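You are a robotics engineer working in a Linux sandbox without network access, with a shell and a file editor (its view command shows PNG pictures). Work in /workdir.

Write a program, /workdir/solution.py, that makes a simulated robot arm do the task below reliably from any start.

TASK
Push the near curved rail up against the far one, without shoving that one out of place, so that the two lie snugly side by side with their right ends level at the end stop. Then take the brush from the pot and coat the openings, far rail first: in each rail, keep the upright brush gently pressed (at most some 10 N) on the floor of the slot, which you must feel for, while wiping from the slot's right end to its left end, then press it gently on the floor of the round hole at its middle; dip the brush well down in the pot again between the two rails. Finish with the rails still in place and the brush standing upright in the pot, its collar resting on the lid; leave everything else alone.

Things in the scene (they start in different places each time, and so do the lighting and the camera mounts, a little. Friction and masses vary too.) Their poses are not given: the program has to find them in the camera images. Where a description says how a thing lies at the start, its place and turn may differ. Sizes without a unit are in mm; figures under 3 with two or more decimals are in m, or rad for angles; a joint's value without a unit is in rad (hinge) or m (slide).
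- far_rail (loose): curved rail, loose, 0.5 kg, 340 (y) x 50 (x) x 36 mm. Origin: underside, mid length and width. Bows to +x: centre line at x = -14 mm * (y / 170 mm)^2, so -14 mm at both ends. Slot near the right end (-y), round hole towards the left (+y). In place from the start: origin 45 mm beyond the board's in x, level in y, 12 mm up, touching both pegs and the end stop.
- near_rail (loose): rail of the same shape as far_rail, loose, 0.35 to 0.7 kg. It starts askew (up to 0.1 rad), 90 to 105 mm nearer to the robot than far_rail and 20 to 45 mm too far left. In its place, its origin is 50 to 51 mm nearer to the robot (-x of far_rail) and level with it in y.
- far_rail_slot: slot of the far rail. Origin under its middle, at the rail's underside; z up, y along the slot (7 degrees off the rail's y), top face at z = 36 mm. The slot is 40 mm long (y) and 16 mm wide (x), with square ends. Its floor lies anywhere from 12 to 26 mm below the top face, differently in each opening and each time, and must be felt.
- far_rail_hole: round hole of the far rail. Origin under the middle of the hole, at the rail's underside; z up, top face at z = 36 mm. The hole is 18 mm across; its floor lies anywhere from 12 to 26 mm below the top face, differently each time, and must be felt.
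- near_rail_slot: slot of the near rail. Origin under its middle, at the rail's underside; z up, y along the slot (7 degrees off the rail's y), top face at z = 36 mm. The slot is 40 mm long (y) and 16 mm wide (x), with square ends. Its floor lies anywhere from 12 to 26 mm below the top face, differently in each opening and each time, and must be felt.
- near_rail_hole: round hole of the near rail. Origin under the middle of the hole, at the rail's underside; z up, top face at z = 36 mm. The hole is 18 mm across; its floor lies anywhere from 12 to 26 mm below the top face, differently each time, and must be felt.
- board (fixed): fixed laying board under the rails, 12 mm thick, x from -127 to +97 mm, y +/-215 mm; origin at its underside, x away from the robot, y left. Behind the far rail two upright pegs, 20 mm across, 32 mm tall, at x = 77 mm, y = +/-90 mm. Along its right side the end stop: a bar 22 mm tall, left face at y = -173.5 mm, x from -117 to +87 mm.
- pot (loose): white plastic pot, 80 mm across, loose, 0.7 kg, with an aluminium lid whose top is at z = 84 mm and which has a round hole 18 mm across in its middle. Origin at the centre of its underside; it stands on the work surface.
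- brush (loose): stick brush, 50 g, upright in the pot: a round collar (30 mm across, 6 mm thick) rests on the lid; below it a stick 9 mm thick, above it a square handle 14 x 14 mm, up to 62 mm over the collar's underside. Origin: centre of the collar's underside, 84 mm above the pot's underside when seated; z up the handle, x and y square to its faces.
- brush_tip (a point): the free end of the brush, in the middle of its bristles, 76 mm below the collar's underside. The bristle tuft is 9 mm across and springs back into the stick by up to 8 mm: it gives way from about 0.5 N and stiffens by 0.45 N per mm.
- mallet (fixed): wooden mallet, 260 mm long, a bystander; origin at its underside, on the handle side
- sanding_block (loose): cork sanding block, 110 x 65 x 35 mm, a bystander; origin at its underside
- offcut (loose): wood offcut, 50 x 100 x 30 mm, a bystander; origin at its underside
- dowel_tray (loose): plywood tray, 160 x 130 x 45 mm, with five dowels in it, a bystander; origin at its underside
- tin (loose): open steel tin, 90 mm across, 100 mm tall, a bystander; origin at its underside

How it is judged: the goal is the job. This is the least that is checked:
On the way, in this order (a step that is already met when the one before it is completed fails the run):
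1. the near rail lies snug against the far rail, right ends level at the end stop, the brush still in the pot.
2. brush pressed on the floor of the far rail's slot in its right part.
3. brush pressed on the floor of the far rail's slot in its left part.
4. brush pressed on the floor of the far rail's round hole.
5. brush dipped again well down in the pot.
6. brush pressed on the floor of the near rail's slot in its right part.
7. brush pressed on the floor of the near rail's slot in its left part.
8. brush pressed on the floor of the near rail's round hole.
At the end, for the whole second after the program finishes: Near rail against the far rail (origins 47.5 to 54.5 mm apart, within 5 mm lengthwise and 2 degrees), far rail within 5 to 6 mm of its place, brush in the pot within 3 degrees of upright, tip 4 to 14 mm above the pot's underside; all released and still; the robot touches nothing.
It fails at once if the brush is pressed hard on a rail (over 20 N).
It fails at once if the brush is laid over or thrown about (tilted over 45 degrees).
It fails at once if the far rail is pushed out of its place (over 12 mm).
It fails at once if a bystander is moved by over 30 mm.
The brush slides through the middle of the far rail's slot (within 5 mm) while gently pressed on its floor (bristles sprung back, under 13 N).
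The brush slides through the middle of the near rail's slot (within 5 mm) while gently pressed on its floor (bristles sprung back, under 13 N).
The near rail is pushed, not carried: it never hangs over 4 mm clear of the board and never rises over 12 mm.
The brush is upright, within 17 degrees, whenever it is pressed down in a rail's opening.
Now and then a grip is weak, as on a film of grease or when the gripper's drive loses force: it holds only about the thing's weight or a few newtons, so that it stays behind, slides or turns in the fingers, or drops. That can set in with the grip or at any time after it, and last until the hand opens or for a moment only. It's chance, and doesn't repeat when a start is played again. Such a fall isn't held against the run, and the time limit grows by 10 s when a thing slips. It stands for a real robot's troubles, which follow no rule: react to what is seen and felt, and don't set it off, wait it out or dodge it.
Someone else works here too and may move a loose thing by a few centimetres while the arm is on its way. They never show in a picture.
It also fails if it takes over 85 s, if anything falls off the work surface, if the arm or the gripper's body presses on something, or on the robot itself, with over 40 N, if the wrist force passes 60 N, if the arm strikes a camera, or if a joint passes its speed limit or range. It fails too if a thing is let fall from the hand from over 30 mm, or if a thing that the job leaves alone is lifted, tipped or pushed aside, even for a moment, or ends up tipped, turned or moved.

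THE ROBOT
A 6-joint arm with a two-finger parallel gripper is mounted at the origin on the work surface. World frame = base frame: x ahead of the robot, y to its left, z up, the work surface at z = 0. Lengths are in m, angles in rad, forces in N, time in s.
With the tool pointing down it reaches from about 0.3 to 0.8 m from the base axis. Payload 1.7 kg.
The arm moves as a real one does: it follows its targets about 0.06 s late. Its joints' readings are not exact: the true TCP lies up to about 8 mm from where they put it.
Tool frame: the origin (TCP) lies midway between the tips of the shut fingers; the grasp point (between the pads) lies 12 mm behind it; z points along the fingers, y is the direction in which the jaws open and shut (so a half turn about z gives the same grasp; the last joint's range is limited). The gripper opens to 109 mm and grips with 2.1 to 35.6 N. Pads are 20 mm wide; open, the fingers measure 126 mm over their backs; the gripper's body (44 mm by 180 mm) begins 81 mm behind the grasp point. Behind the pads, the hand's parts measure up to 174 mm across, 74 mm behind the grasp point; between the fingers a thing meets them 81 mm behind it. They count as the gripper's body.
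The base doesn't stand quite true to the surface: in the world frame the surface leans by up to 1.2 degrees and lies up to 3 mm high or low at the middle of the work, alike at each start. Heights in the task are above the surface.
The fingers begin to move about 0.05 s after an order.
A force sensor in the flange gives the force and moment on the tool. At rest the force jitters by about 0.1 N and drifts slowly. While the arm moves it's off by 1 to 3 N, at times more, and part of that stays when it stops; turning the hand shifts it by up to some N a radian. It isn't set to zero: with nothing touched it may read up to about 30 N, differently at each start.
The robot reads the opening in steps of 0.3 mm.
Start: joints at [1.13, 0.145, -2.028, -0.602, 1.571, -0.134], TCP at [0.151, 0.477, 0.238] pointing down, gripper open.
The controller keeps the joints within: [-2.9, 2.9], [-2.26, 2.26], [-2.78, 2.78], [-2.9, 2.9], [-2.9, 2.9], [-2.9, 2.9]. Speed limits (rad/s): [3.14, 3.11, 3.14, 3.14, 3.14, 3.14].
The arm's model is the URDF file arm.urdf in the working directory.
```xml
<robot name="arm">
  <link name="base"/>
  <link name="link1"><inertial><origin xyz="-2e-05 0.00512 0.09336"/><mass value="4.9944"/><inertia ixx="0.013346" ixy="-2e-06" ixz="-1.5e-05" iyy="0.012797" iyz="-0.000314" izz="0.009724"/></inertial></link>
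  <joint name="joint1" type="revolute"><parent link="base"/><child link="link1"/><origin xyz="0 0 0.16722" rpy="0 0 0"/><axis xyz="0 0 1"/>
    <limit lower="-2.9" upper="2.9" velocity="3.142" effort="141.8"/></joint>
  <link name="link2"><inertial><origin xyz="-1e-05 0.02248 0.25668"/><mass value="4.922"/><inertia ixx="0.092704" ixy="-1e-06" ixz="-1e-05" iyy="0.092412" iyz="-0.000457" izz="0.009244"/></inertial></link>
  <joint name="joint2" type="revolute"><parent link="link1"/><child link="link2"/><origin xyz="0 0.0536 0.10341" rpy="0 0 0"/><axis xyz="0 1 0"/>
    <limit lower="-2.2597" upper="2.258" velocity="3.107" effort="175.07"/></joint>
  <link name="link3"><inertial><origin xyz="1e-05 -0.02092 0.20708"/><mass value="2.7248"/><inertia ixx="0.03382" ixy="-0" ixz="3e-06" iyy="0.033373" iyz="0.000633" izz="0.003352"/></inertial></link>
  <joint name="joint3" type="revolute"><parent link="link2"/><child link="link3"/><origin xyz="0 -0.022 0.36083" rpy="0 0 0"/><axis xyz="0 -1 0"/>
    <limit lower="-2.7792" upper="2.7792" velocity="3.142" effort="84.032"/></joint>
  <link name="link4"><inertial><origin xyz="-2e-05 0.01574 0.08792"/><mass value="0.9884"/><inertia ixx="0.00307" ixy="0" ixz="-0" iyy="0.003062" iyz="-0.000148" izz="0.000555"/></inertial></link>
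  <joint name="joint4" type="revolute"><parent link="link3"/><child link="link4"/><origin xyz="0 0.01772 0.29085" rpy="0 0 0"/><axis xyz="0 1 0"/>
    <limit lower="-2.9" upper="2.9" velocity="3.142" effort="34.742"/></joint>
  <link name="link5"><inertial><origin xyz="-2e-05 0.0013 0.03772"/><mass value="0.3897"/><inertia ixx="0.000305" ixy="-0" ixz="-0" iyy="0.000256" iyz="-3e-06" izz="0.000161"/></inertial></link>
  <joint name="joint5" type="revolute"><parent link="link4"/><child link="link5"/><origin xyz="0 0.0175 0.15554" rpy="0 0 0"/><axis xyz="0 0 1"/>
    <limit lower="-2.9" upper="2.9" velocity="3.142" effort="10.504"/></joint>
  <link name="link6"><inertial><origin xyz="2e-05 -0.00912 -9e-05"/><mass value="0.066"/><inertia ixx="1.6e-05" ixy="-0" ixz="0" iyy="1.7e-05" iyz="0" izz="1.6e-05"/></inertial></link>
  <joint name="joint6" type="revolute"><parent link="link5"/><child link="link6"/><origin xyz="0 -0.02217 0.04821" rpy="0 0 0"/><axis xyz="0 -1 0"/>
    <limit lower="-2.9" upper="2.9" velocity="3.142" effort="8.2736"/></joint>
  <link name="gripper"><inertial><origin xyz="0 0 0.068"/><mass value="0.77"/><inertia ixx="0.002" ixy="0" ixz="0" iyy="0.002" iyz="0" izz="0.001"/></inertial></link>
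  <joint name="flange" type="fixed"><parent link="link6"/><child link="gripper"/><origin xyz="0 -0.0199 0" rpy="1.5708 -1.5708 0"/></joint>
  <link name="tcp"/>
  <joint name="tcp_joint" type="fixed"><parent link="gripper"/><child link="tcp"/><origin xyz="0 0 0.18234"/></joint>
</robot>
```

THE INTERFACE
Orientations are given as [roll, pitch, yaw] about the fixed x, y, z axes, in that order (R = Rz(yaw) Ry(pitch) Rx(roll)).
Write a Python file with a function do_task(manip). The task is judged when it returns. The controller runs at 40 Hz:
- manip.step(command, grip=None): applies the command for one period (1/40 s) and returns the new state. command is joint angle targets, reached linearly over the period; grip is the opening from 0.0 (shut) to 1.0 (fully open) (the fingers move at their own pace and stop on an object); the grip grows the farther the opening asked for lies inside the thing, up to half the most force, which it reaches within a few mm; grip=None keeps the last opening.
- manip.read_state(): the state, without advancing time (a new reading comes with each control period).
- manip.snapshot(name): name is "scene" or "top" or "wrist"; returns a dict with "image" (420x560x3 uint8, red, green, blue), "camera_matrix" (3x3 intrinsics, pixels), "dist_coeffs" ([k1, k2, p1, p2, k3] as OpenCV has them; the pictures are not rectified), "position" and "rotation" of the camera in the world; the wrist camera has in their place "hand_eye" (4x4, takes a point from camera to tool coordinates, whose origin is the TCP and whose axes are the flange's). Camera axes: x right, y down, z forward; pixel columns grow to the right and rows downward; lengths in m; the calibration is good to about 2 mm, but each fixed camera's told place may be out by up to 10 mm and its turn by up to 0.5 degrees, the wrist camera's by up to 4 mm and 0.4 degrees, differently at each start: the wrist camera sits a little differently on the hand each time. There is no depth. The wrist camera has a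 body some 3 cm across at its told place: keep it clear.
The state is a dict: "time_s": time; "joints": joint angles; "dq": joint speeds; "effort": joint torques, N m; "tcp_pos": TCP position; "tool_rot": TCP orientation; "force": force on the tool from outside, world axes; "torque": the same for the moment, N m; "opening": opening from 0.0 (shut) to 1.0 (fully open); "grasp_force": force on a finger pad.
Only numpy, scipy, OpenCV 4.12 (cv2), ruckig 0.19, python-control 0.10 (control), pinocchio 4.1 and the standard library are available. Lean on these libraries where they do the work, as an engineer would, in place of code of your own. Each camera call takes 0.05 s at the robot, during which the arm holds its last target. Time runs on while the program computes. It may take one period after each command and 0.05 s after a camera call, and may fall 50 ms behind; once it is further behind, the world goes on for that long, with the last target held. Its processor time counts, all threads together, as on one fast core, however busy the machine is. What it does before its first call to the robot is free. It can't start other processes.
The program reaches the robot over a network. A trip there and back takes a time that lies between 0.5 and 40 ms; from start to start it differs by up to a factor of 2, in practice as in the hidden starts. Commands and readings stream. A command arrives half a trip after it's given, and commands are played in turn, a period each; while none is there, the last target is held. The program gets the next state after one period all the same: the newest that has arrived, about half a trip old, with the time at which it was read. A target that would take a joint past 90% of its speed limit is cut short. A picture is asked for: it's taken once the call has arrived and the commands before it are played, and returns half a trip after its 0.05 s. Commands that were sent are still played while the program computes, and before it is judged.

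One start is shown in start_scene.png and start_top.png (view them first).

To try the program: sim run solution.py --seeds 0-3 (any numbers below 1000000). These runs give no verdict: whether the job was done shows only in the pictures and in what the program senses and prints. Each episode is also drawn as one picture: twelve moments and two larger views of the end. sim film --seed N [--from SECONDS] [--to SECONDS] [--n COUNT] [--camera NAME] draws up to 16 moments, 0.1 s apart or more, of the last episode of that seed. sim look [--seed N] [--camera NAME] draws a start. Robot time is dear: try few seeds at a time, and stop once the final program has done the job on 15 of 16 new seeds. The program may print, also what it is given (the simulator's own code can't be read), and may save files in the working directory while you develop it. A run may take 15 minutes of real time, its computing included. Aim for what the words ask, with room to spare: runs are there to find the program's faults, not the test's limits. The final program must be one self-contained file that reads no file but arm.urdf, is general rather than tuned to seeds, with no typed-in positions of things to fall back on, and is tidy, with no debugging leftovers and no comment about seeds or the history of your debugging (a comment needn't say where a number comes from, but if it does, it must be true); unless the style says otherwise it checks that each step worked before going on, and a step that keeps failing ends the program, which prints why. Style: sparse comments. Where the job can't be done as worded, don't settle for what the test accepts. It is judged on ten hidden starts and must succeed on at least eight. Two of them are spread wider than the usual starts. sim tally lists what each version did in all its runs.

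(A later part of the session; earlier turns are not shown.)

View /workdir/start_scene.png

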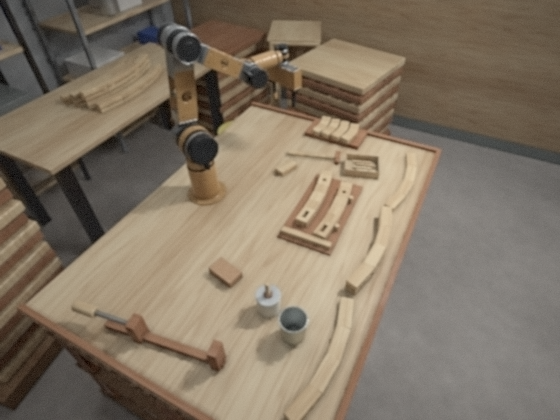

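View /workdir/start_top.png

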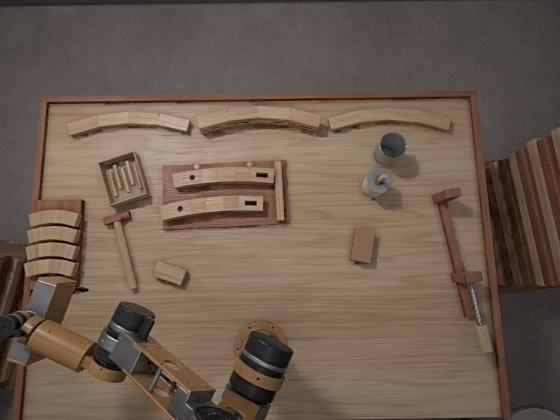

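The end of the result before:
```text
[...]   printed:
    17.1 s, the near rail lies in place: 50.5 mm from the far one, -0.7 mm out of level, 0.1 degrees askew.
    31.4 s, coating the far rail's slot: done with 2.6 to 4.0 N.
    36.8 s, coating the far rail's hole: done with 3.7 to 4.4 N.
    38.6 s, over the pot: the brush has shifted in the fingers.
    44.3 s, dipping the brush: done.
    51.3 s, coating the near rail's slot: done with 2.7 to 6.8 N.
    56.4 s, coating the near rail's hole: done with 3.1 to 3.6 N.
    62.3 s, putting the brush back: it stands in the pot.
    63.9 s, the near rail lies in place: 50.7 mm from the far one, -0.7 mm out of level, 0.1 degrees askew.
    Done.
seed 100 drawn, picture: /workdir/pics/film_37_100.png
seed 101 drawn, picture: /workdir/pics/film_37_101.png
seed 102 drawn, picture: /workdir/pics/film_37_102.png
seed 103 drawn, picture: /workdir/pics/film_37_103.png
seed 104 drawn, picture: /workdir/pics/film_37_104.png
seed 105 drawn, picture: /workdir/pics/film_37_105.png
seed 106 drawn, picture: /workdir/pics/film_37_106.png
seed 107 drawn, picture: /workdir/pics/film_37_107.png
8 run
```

```bash
cd /workdir; sim run solution.py --seeds 108-115 | tee f2.txt | grep -v picture | cut -c1-170; python -c "
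import cv2,numpy as np,glob
for k,r in enumerate((range(100,108),range(108,116))):
    ims=[cv2.resize(cv2.imread(glob.glob(f'pics/film_*_{s}.png')[0])[675:],None,fx=.8,fy=.8) for s in r]
    cv2.imwrite(f'e{k}.png',np.vstack([np.hstack(ims[i:i+2]) for i in range(0,8,2)]))"
```

View /workdir/e0.png

View /workdir/e1.png

```text
seed 108: ran (61.2 s, 0.33 s of it while the program computed)
  peaks (forces smoothed over 0.04 s; joint_speed as a share of its limit): {'wrist_N': 18.15, 'joint_speed': 0.62}
  printed:
    17.0 s, the near rail lies in place: 50.6 mm from the far one, -0.8 mm out of level, -0.0 degrees askew.
    30.2 s, coating the far rail's slot: done with 3.1 to 4.3 N.
    35.1 s, coating the far rail's hole: done with 2.9 to 3.3 N.
    40.9 s, dipping the brush: done.
    47.4 s, coating the near rail's slot: done with 2.8 to 5.7 N.
    52.8 s, coating the near rail's hole: done with 3.9 to 4.3 N.
    58.5 s, putting the brush back: it stands in the pot.
    59.9 s, the near rail lies in place: 50.6 mm from the far one, -0.8 mm out of level, 0.0 degrees askew.
    Done.
seed 109: ran (61.73 s, 0.34 s of it while the program computed)
  peaks (forces smoothed over 0.04 s; joint_speed as a share of its limit): {'wrist_N': 19.03, 'joint_speed': 0.56}
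  printed:
    16.9 s, the near rail lies in place: 50.5 mm from the far one, -0.4 mm out of level, -0.1 degrees askew.
    30.1 s, coating the far rail's slot: done with 2.5 to 5.6 N.
    35.1 s, coating the far rail's hole: done with 3.6 to 4.2 N.
    41.0 s, dipping the brush: done.
    48.0 s, coating the near rail's slot: done with 2.6 to 5.6 N.
    53.2 s, coating the near rail's hole: done with 3.6 to 3.8 N.
    58.9 s, putting the brush back: it stands in the pot.
    60.4 s, the near rail lies in place: 50.5 mm from the far one, -0.5 mm out of level, -0.1 degrees askew.
    Done.
seed 110: ran (63.82 s, 0.28 s of it while the program computed)
  peaks (forces smoothed over 0.04 s; joint_speed as a share of its limit): {'wrist_N': 22.16, 'joint_speed': 0.43}
  printed:
    17.1 s, the near rail lies in place: 50.3 mm from the far one, -0.8 mm out of level, 0.0 degrees askew.
    30.9 s, coating the far rail's slot: done with 3.0 to 6.9 N.
    36.0 s, coating the far rail's hole: done with 3.2 to 4.5 N.
    42.0 s, dipping the brush: done.
    49.3 s, coating the near rail's slot: done with 2.7 to 4.6 N.
    55.1 s, coating the near rail's hole: done with 4.6 to 5.8 N.
    61.0 s, putting the brush back: it stands in the pot.
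    62.5 s, the near rail lies in place: 50.3 mm from the far one, -0.8 mm out of level, 0.0 degrees askew.
    Done.
seed 111: ran (62.77 s, 0.53 s of it while the program computed)
  peaks (forces smoothed over 0.04 s; joint_speed as a share of its limit): {'wrist_N': 18.41, 'joint_speed': 0.47}
  printed:
    17.3 s, the near rail lies in place: 50.4 mm from the far one, -0.8 mm out of level, 0.1 degrees askew.
    30.8 s, coating the far rail's slot: done with 3.4 to 5.2 N.
    36.5 s, coating the far rail's hole: done with 3.9 to 5.5 N.
    42.3 s, dipping the brush: done.
    48.9 s, coating the near rail's slot: done with 2.8 to 5.7 N.
    54.5 s, coating the near rail's hole: done with 3.9 to 4.8 N.
    60.1 s, putting the brush back: it stands in the pot.
    61.5 s, the near rail lies in place: 50.5 mm from the far one, -0.8 mm out of level, 0.2 degrees askew.
    Done.
seed 112: ran (84.89 s, 0.23 s of it while the program computed)
  peaks (forces smoothed over 0.04 s; joint_speed as a share of its limit): {'wrist_N': 21.05, 'joint_speed': 0.53}
  printed:
    16.7 s, the near rail lies in place: 50.7 mm from the far one, -0.6 mm out of level, 0.1 degrees askew.
    29.9 s, coating the far rail's slot: done with 3.4 to 4.3 N.
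    35.5 s, coating the far rail's hole: done with 3.7 to 4.2 N.
    41.4 s, dipping the brush: done.
    47.9 s, coating the near rail's slot: done with 2.9 to 3.9 N.
    49.1 s, coating the near rail's hole: the brush has shifted in the fingers.
    58.3 s, coating the near rail's hole: the brush has shifted in the fingers.
    67.3 s, coating the near rail's hole: the brush has shifted in the fingers.
    76.4 s, coating the near rail's hole: the brush has shifted in the fingers.
    Stopped: coating the near rail's hole keeps failing.
seed 113: ran (63.03 s, 0.08 s of it while the program computed)
  peaks (forces smoothed over 0.04 s; joint_speed as a share of its limit): {'wrist_N': 20.3, 'joint_speed': 0.45}
  printed:
    17.0 s, the near rail lies in place: 50.4 mm from the far one, -1.0 mm out of level, 0.1 degrees askew.
    31.0 s, coating the far rail's slot: done with 3.2 to 5.3 N.
    36.8 s, coating the far rail's hole: done with 3.8 to 4.2 N.
    42.6 s, dipping the brush: done.
    49.1 s, coating the near rail's slot: done with 3.2 to 4.8 N.
    54.6 s, coating the near rail's hole: done with 3.5 to 3.9 N.
    60.3 s, putting the brush back: it stands in the pot.
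    61.7 s, the near rail lies in place: 50.4 mm from the far one, -0.8 mm out of level, 0.1 degrees askew.
    Done.
seed 114: ran (65.24 s, 0.32 s of it while the program computed)
  peaks (forces smoothed over 0.04 s; joint_speed as a share of its limit): {'wrist_N': 21.22, 'joint_speed': 0.44}
  printed:
    17.0 s, the near rail lies in place: 50.4 mm from the far one, -0.8 mm out of level, 0.1 degrees askew.
    31.3 s, coating the far rail's slot: done with 2.7 to 7.9 N.
    37.1 s, coating the far rail's hole: done with 3.9 to 4.3 N.
    38.7 s, over the pot: the brush has shifted in the fingers.
    44.6 s, dipping the brush: done.
    51.1 s, coating the near rail's slot: done with 3.2 to 4.8 N.
    56.7 s, coating the near rail's hole: done with 3.8 to 4.3 N.
    62.5 s, putting the brush back: it stands in the pot.
    63.9 s, the near rail lies in place: 50.3 mm from the far one, -0.7 mm out of level, 0.1 degrees askew.
    Done.
seed 115: ran (63.04 s, 0.52 s of it while the program computed)
  peaks (forces smoothed over 0.04 s; joint_speed as a share of its limit): {'wrist_N': 19.06, 'joint_speed': 0.54}
  printed:
    17.2 s, the near rail lies in place: 50.7 mm from the far one, -0.7 mm out of level, 0.1 degrees askew.
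    30.9 s, coating the far rail's slot: done with 2.8 to 7.0 N.
    36.4 s, coating the far rail's hole: done with 3.3 to 3.8 N.
    42.4 s, dipping the brush: done.
    49.1 s, coating the near rail's slot: done with 3.2 to 5.7 N.
    54.5 s, coating the near rail's hole: done with 3.9 to 4.1 N.
    60.3 s, putting the brush back: it stands in the pot.
    61.7 s, the near rail lies in place: 50.8 mm from the far one, -0.8 mm out of level, 0.0 degrees askew.
    Done.
8 run
```

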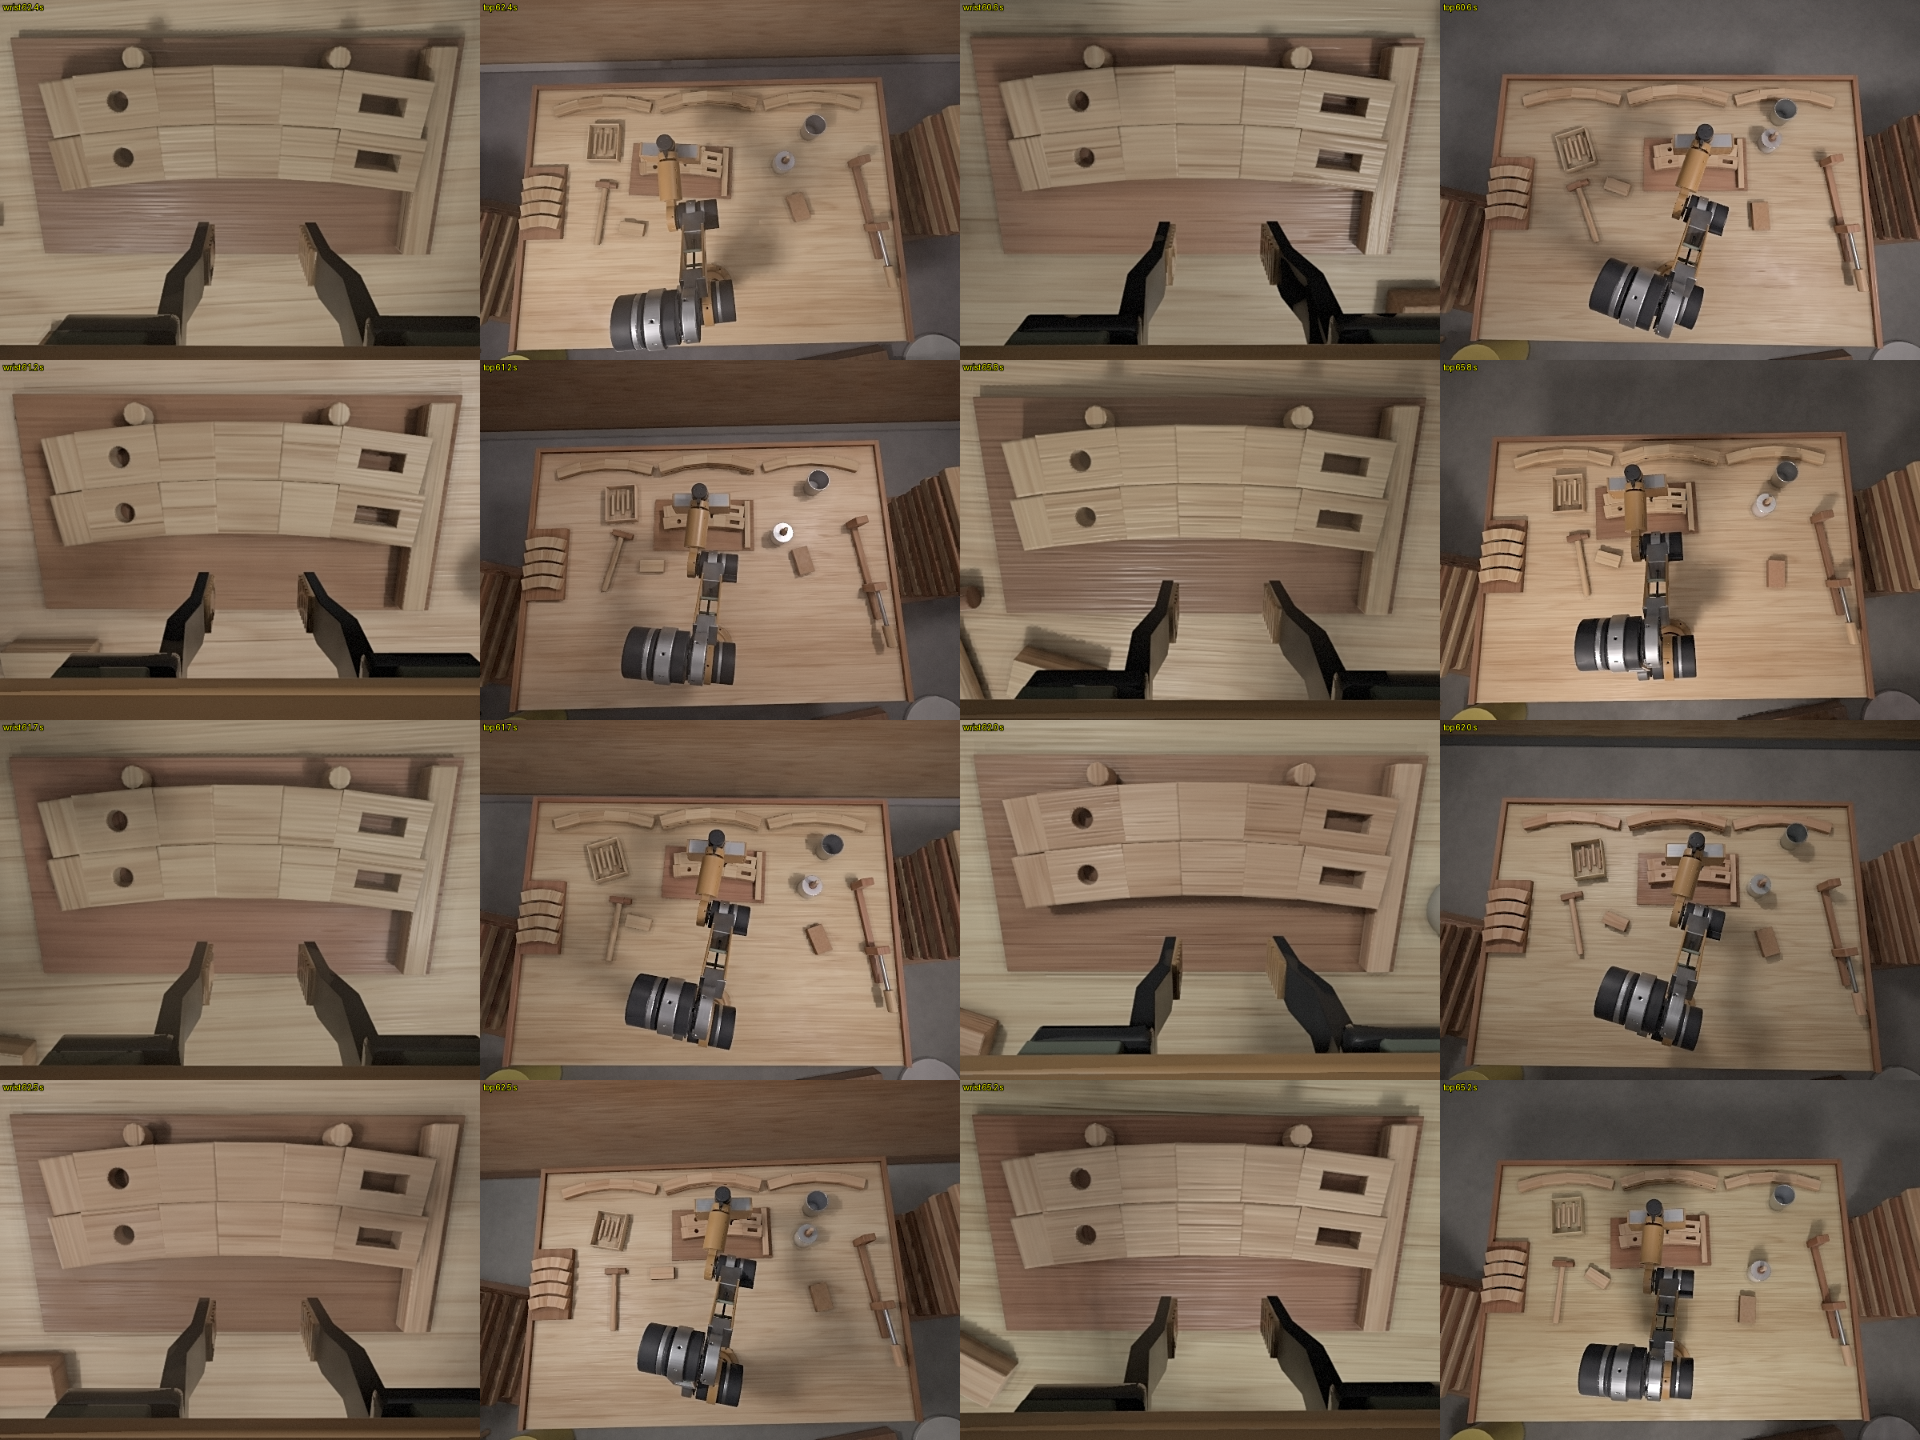

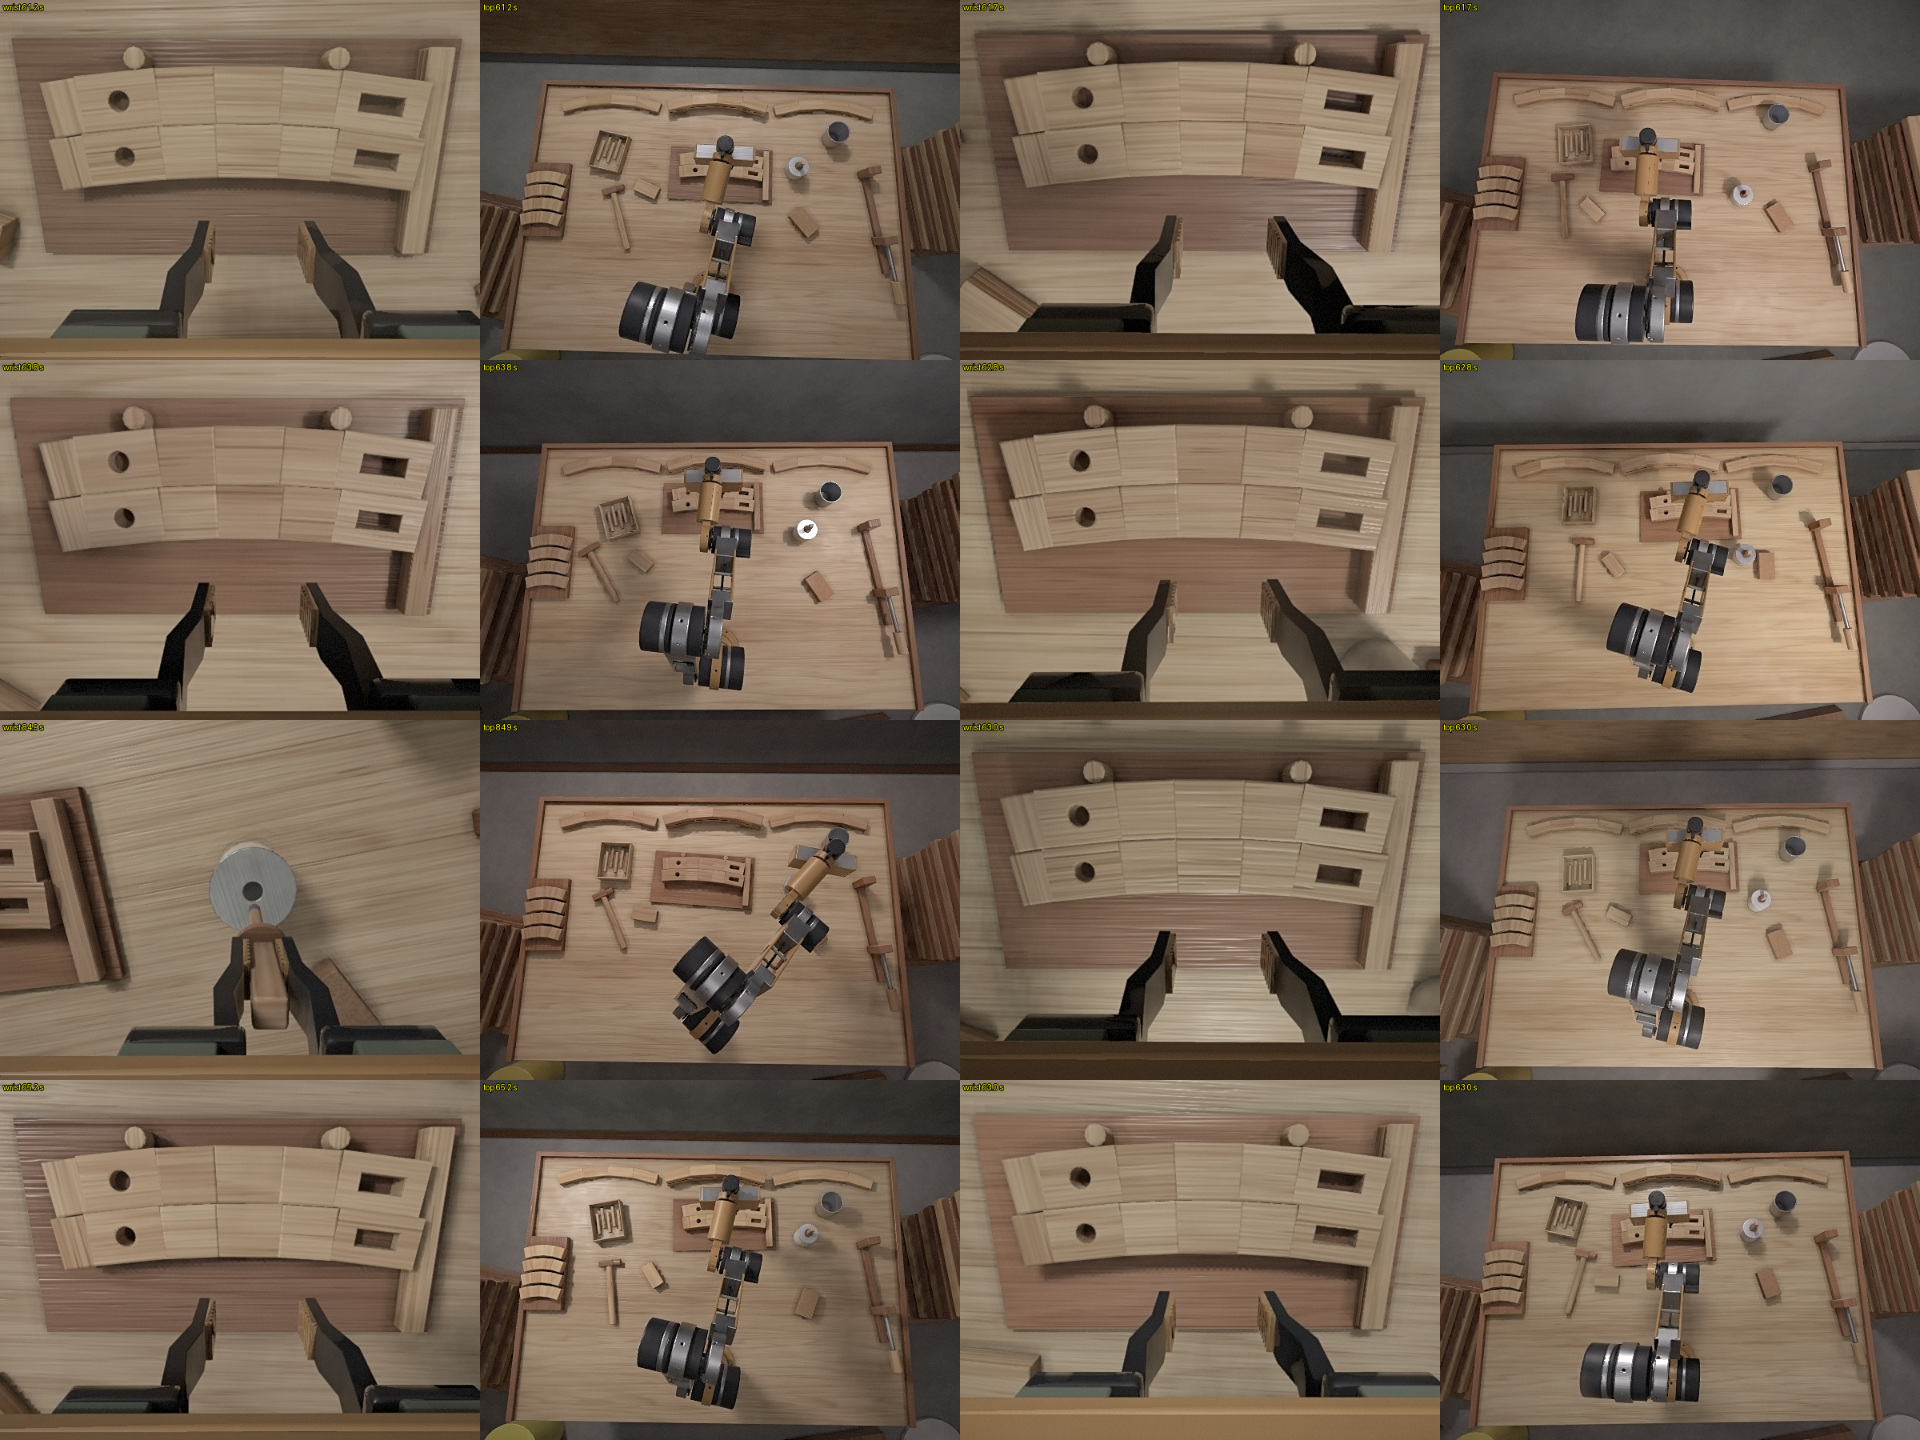

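```bash
cd /workdir; sim film --seed 112 --from 49.0 --to 76.3 --n 4 --camera wrist; sim tally | tail -15; grep -n "DBG\|seed" solution.py; wc -l solution.py
```

```text
picture: /workdir/pics/part_0_112.png
version 1, probe.py: 1 runs, on seeds 0; peak wrist force 0 N, highest fall 0 mm, largest shift of a thing to be left alone 0 mm
version 2, dev.py: 1 runs, on seeds 0; peak wrist force 1 N, highest fall 0 mm, largest shift of a thing to be left alone 0 mm
version 3, dev.py: 1 runs, on seeds 0; peak wrist force 20 N, highest fall 0 mm, largest shift of a thing to be left alone 0 mm
version 4, dev.py: 3 runs, on seeds 1-3; peak wrist force 23 N, highest fall 0 mm, largest shift of a thing to be left alone 0 mm
version 5, dev.py: 3 runs, on seeds 3-5; peak wrist force 23 N, highest fall 0 mm, largest shift of a thing to be left alone 0 mm
version 6, dev.py: 4 runs, on seeds 11-14; peak wrist force 23 N, highest fall 0 mm, largest shift of a thing to be left alone 0 mm
version 7, dev.py: 2 runs, on seeds 13-14; peak wrist force 61 N, highest fall 0 mm, largest shift of a thing to be left alone 0 mm
version 8, dev.py: 4 runs, on seeds 13-16; peak wrist force 22 N, highest fall 0 mm, largest shift of a thing to be left alone 0 mm
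version 9, dev.py: 3 runs, on seeds 13-15; peak wrist force 22 N, highest fall 0 mm, largest shift of a thing to be left alone 0 mm
version 10, dev.py: 1 runs, on seeds 20; peak wrist force 17 N, highest fall 0 mm, largest shift of a thing to be left alone 0 mm
version 11, dev.py: 6 runs, on seeds 21-26; peak wrist force 21 N, highest fall 0 mm, largest shift of a thing to be left alone 0 mm
version 12, solution.py as it stands: 16 runs, on seeds 100-115; peak wrist force 22 N, highest fall 0 mm, largest shift of a thing to be left alone 0 mm
886 solution.py
```

View /workdir/pics/part_0_112.png

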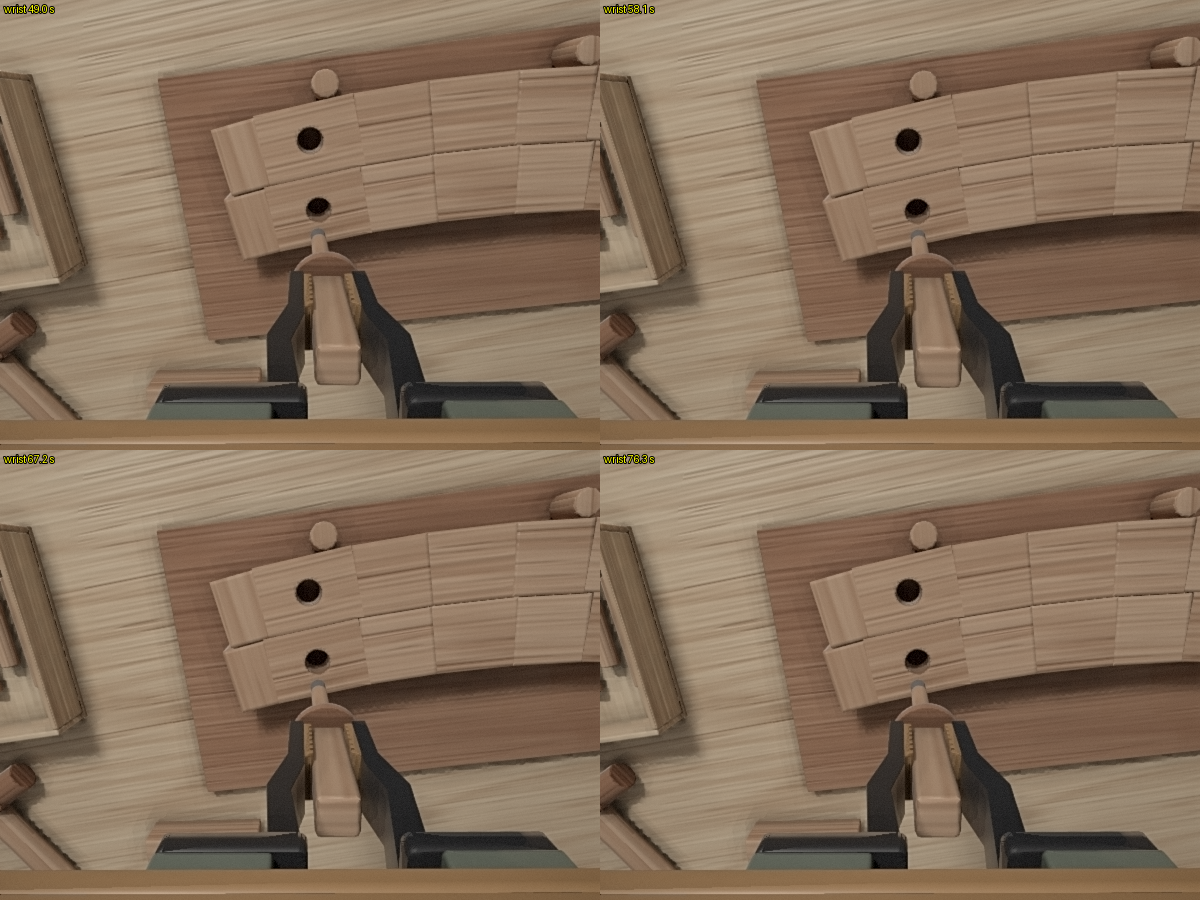

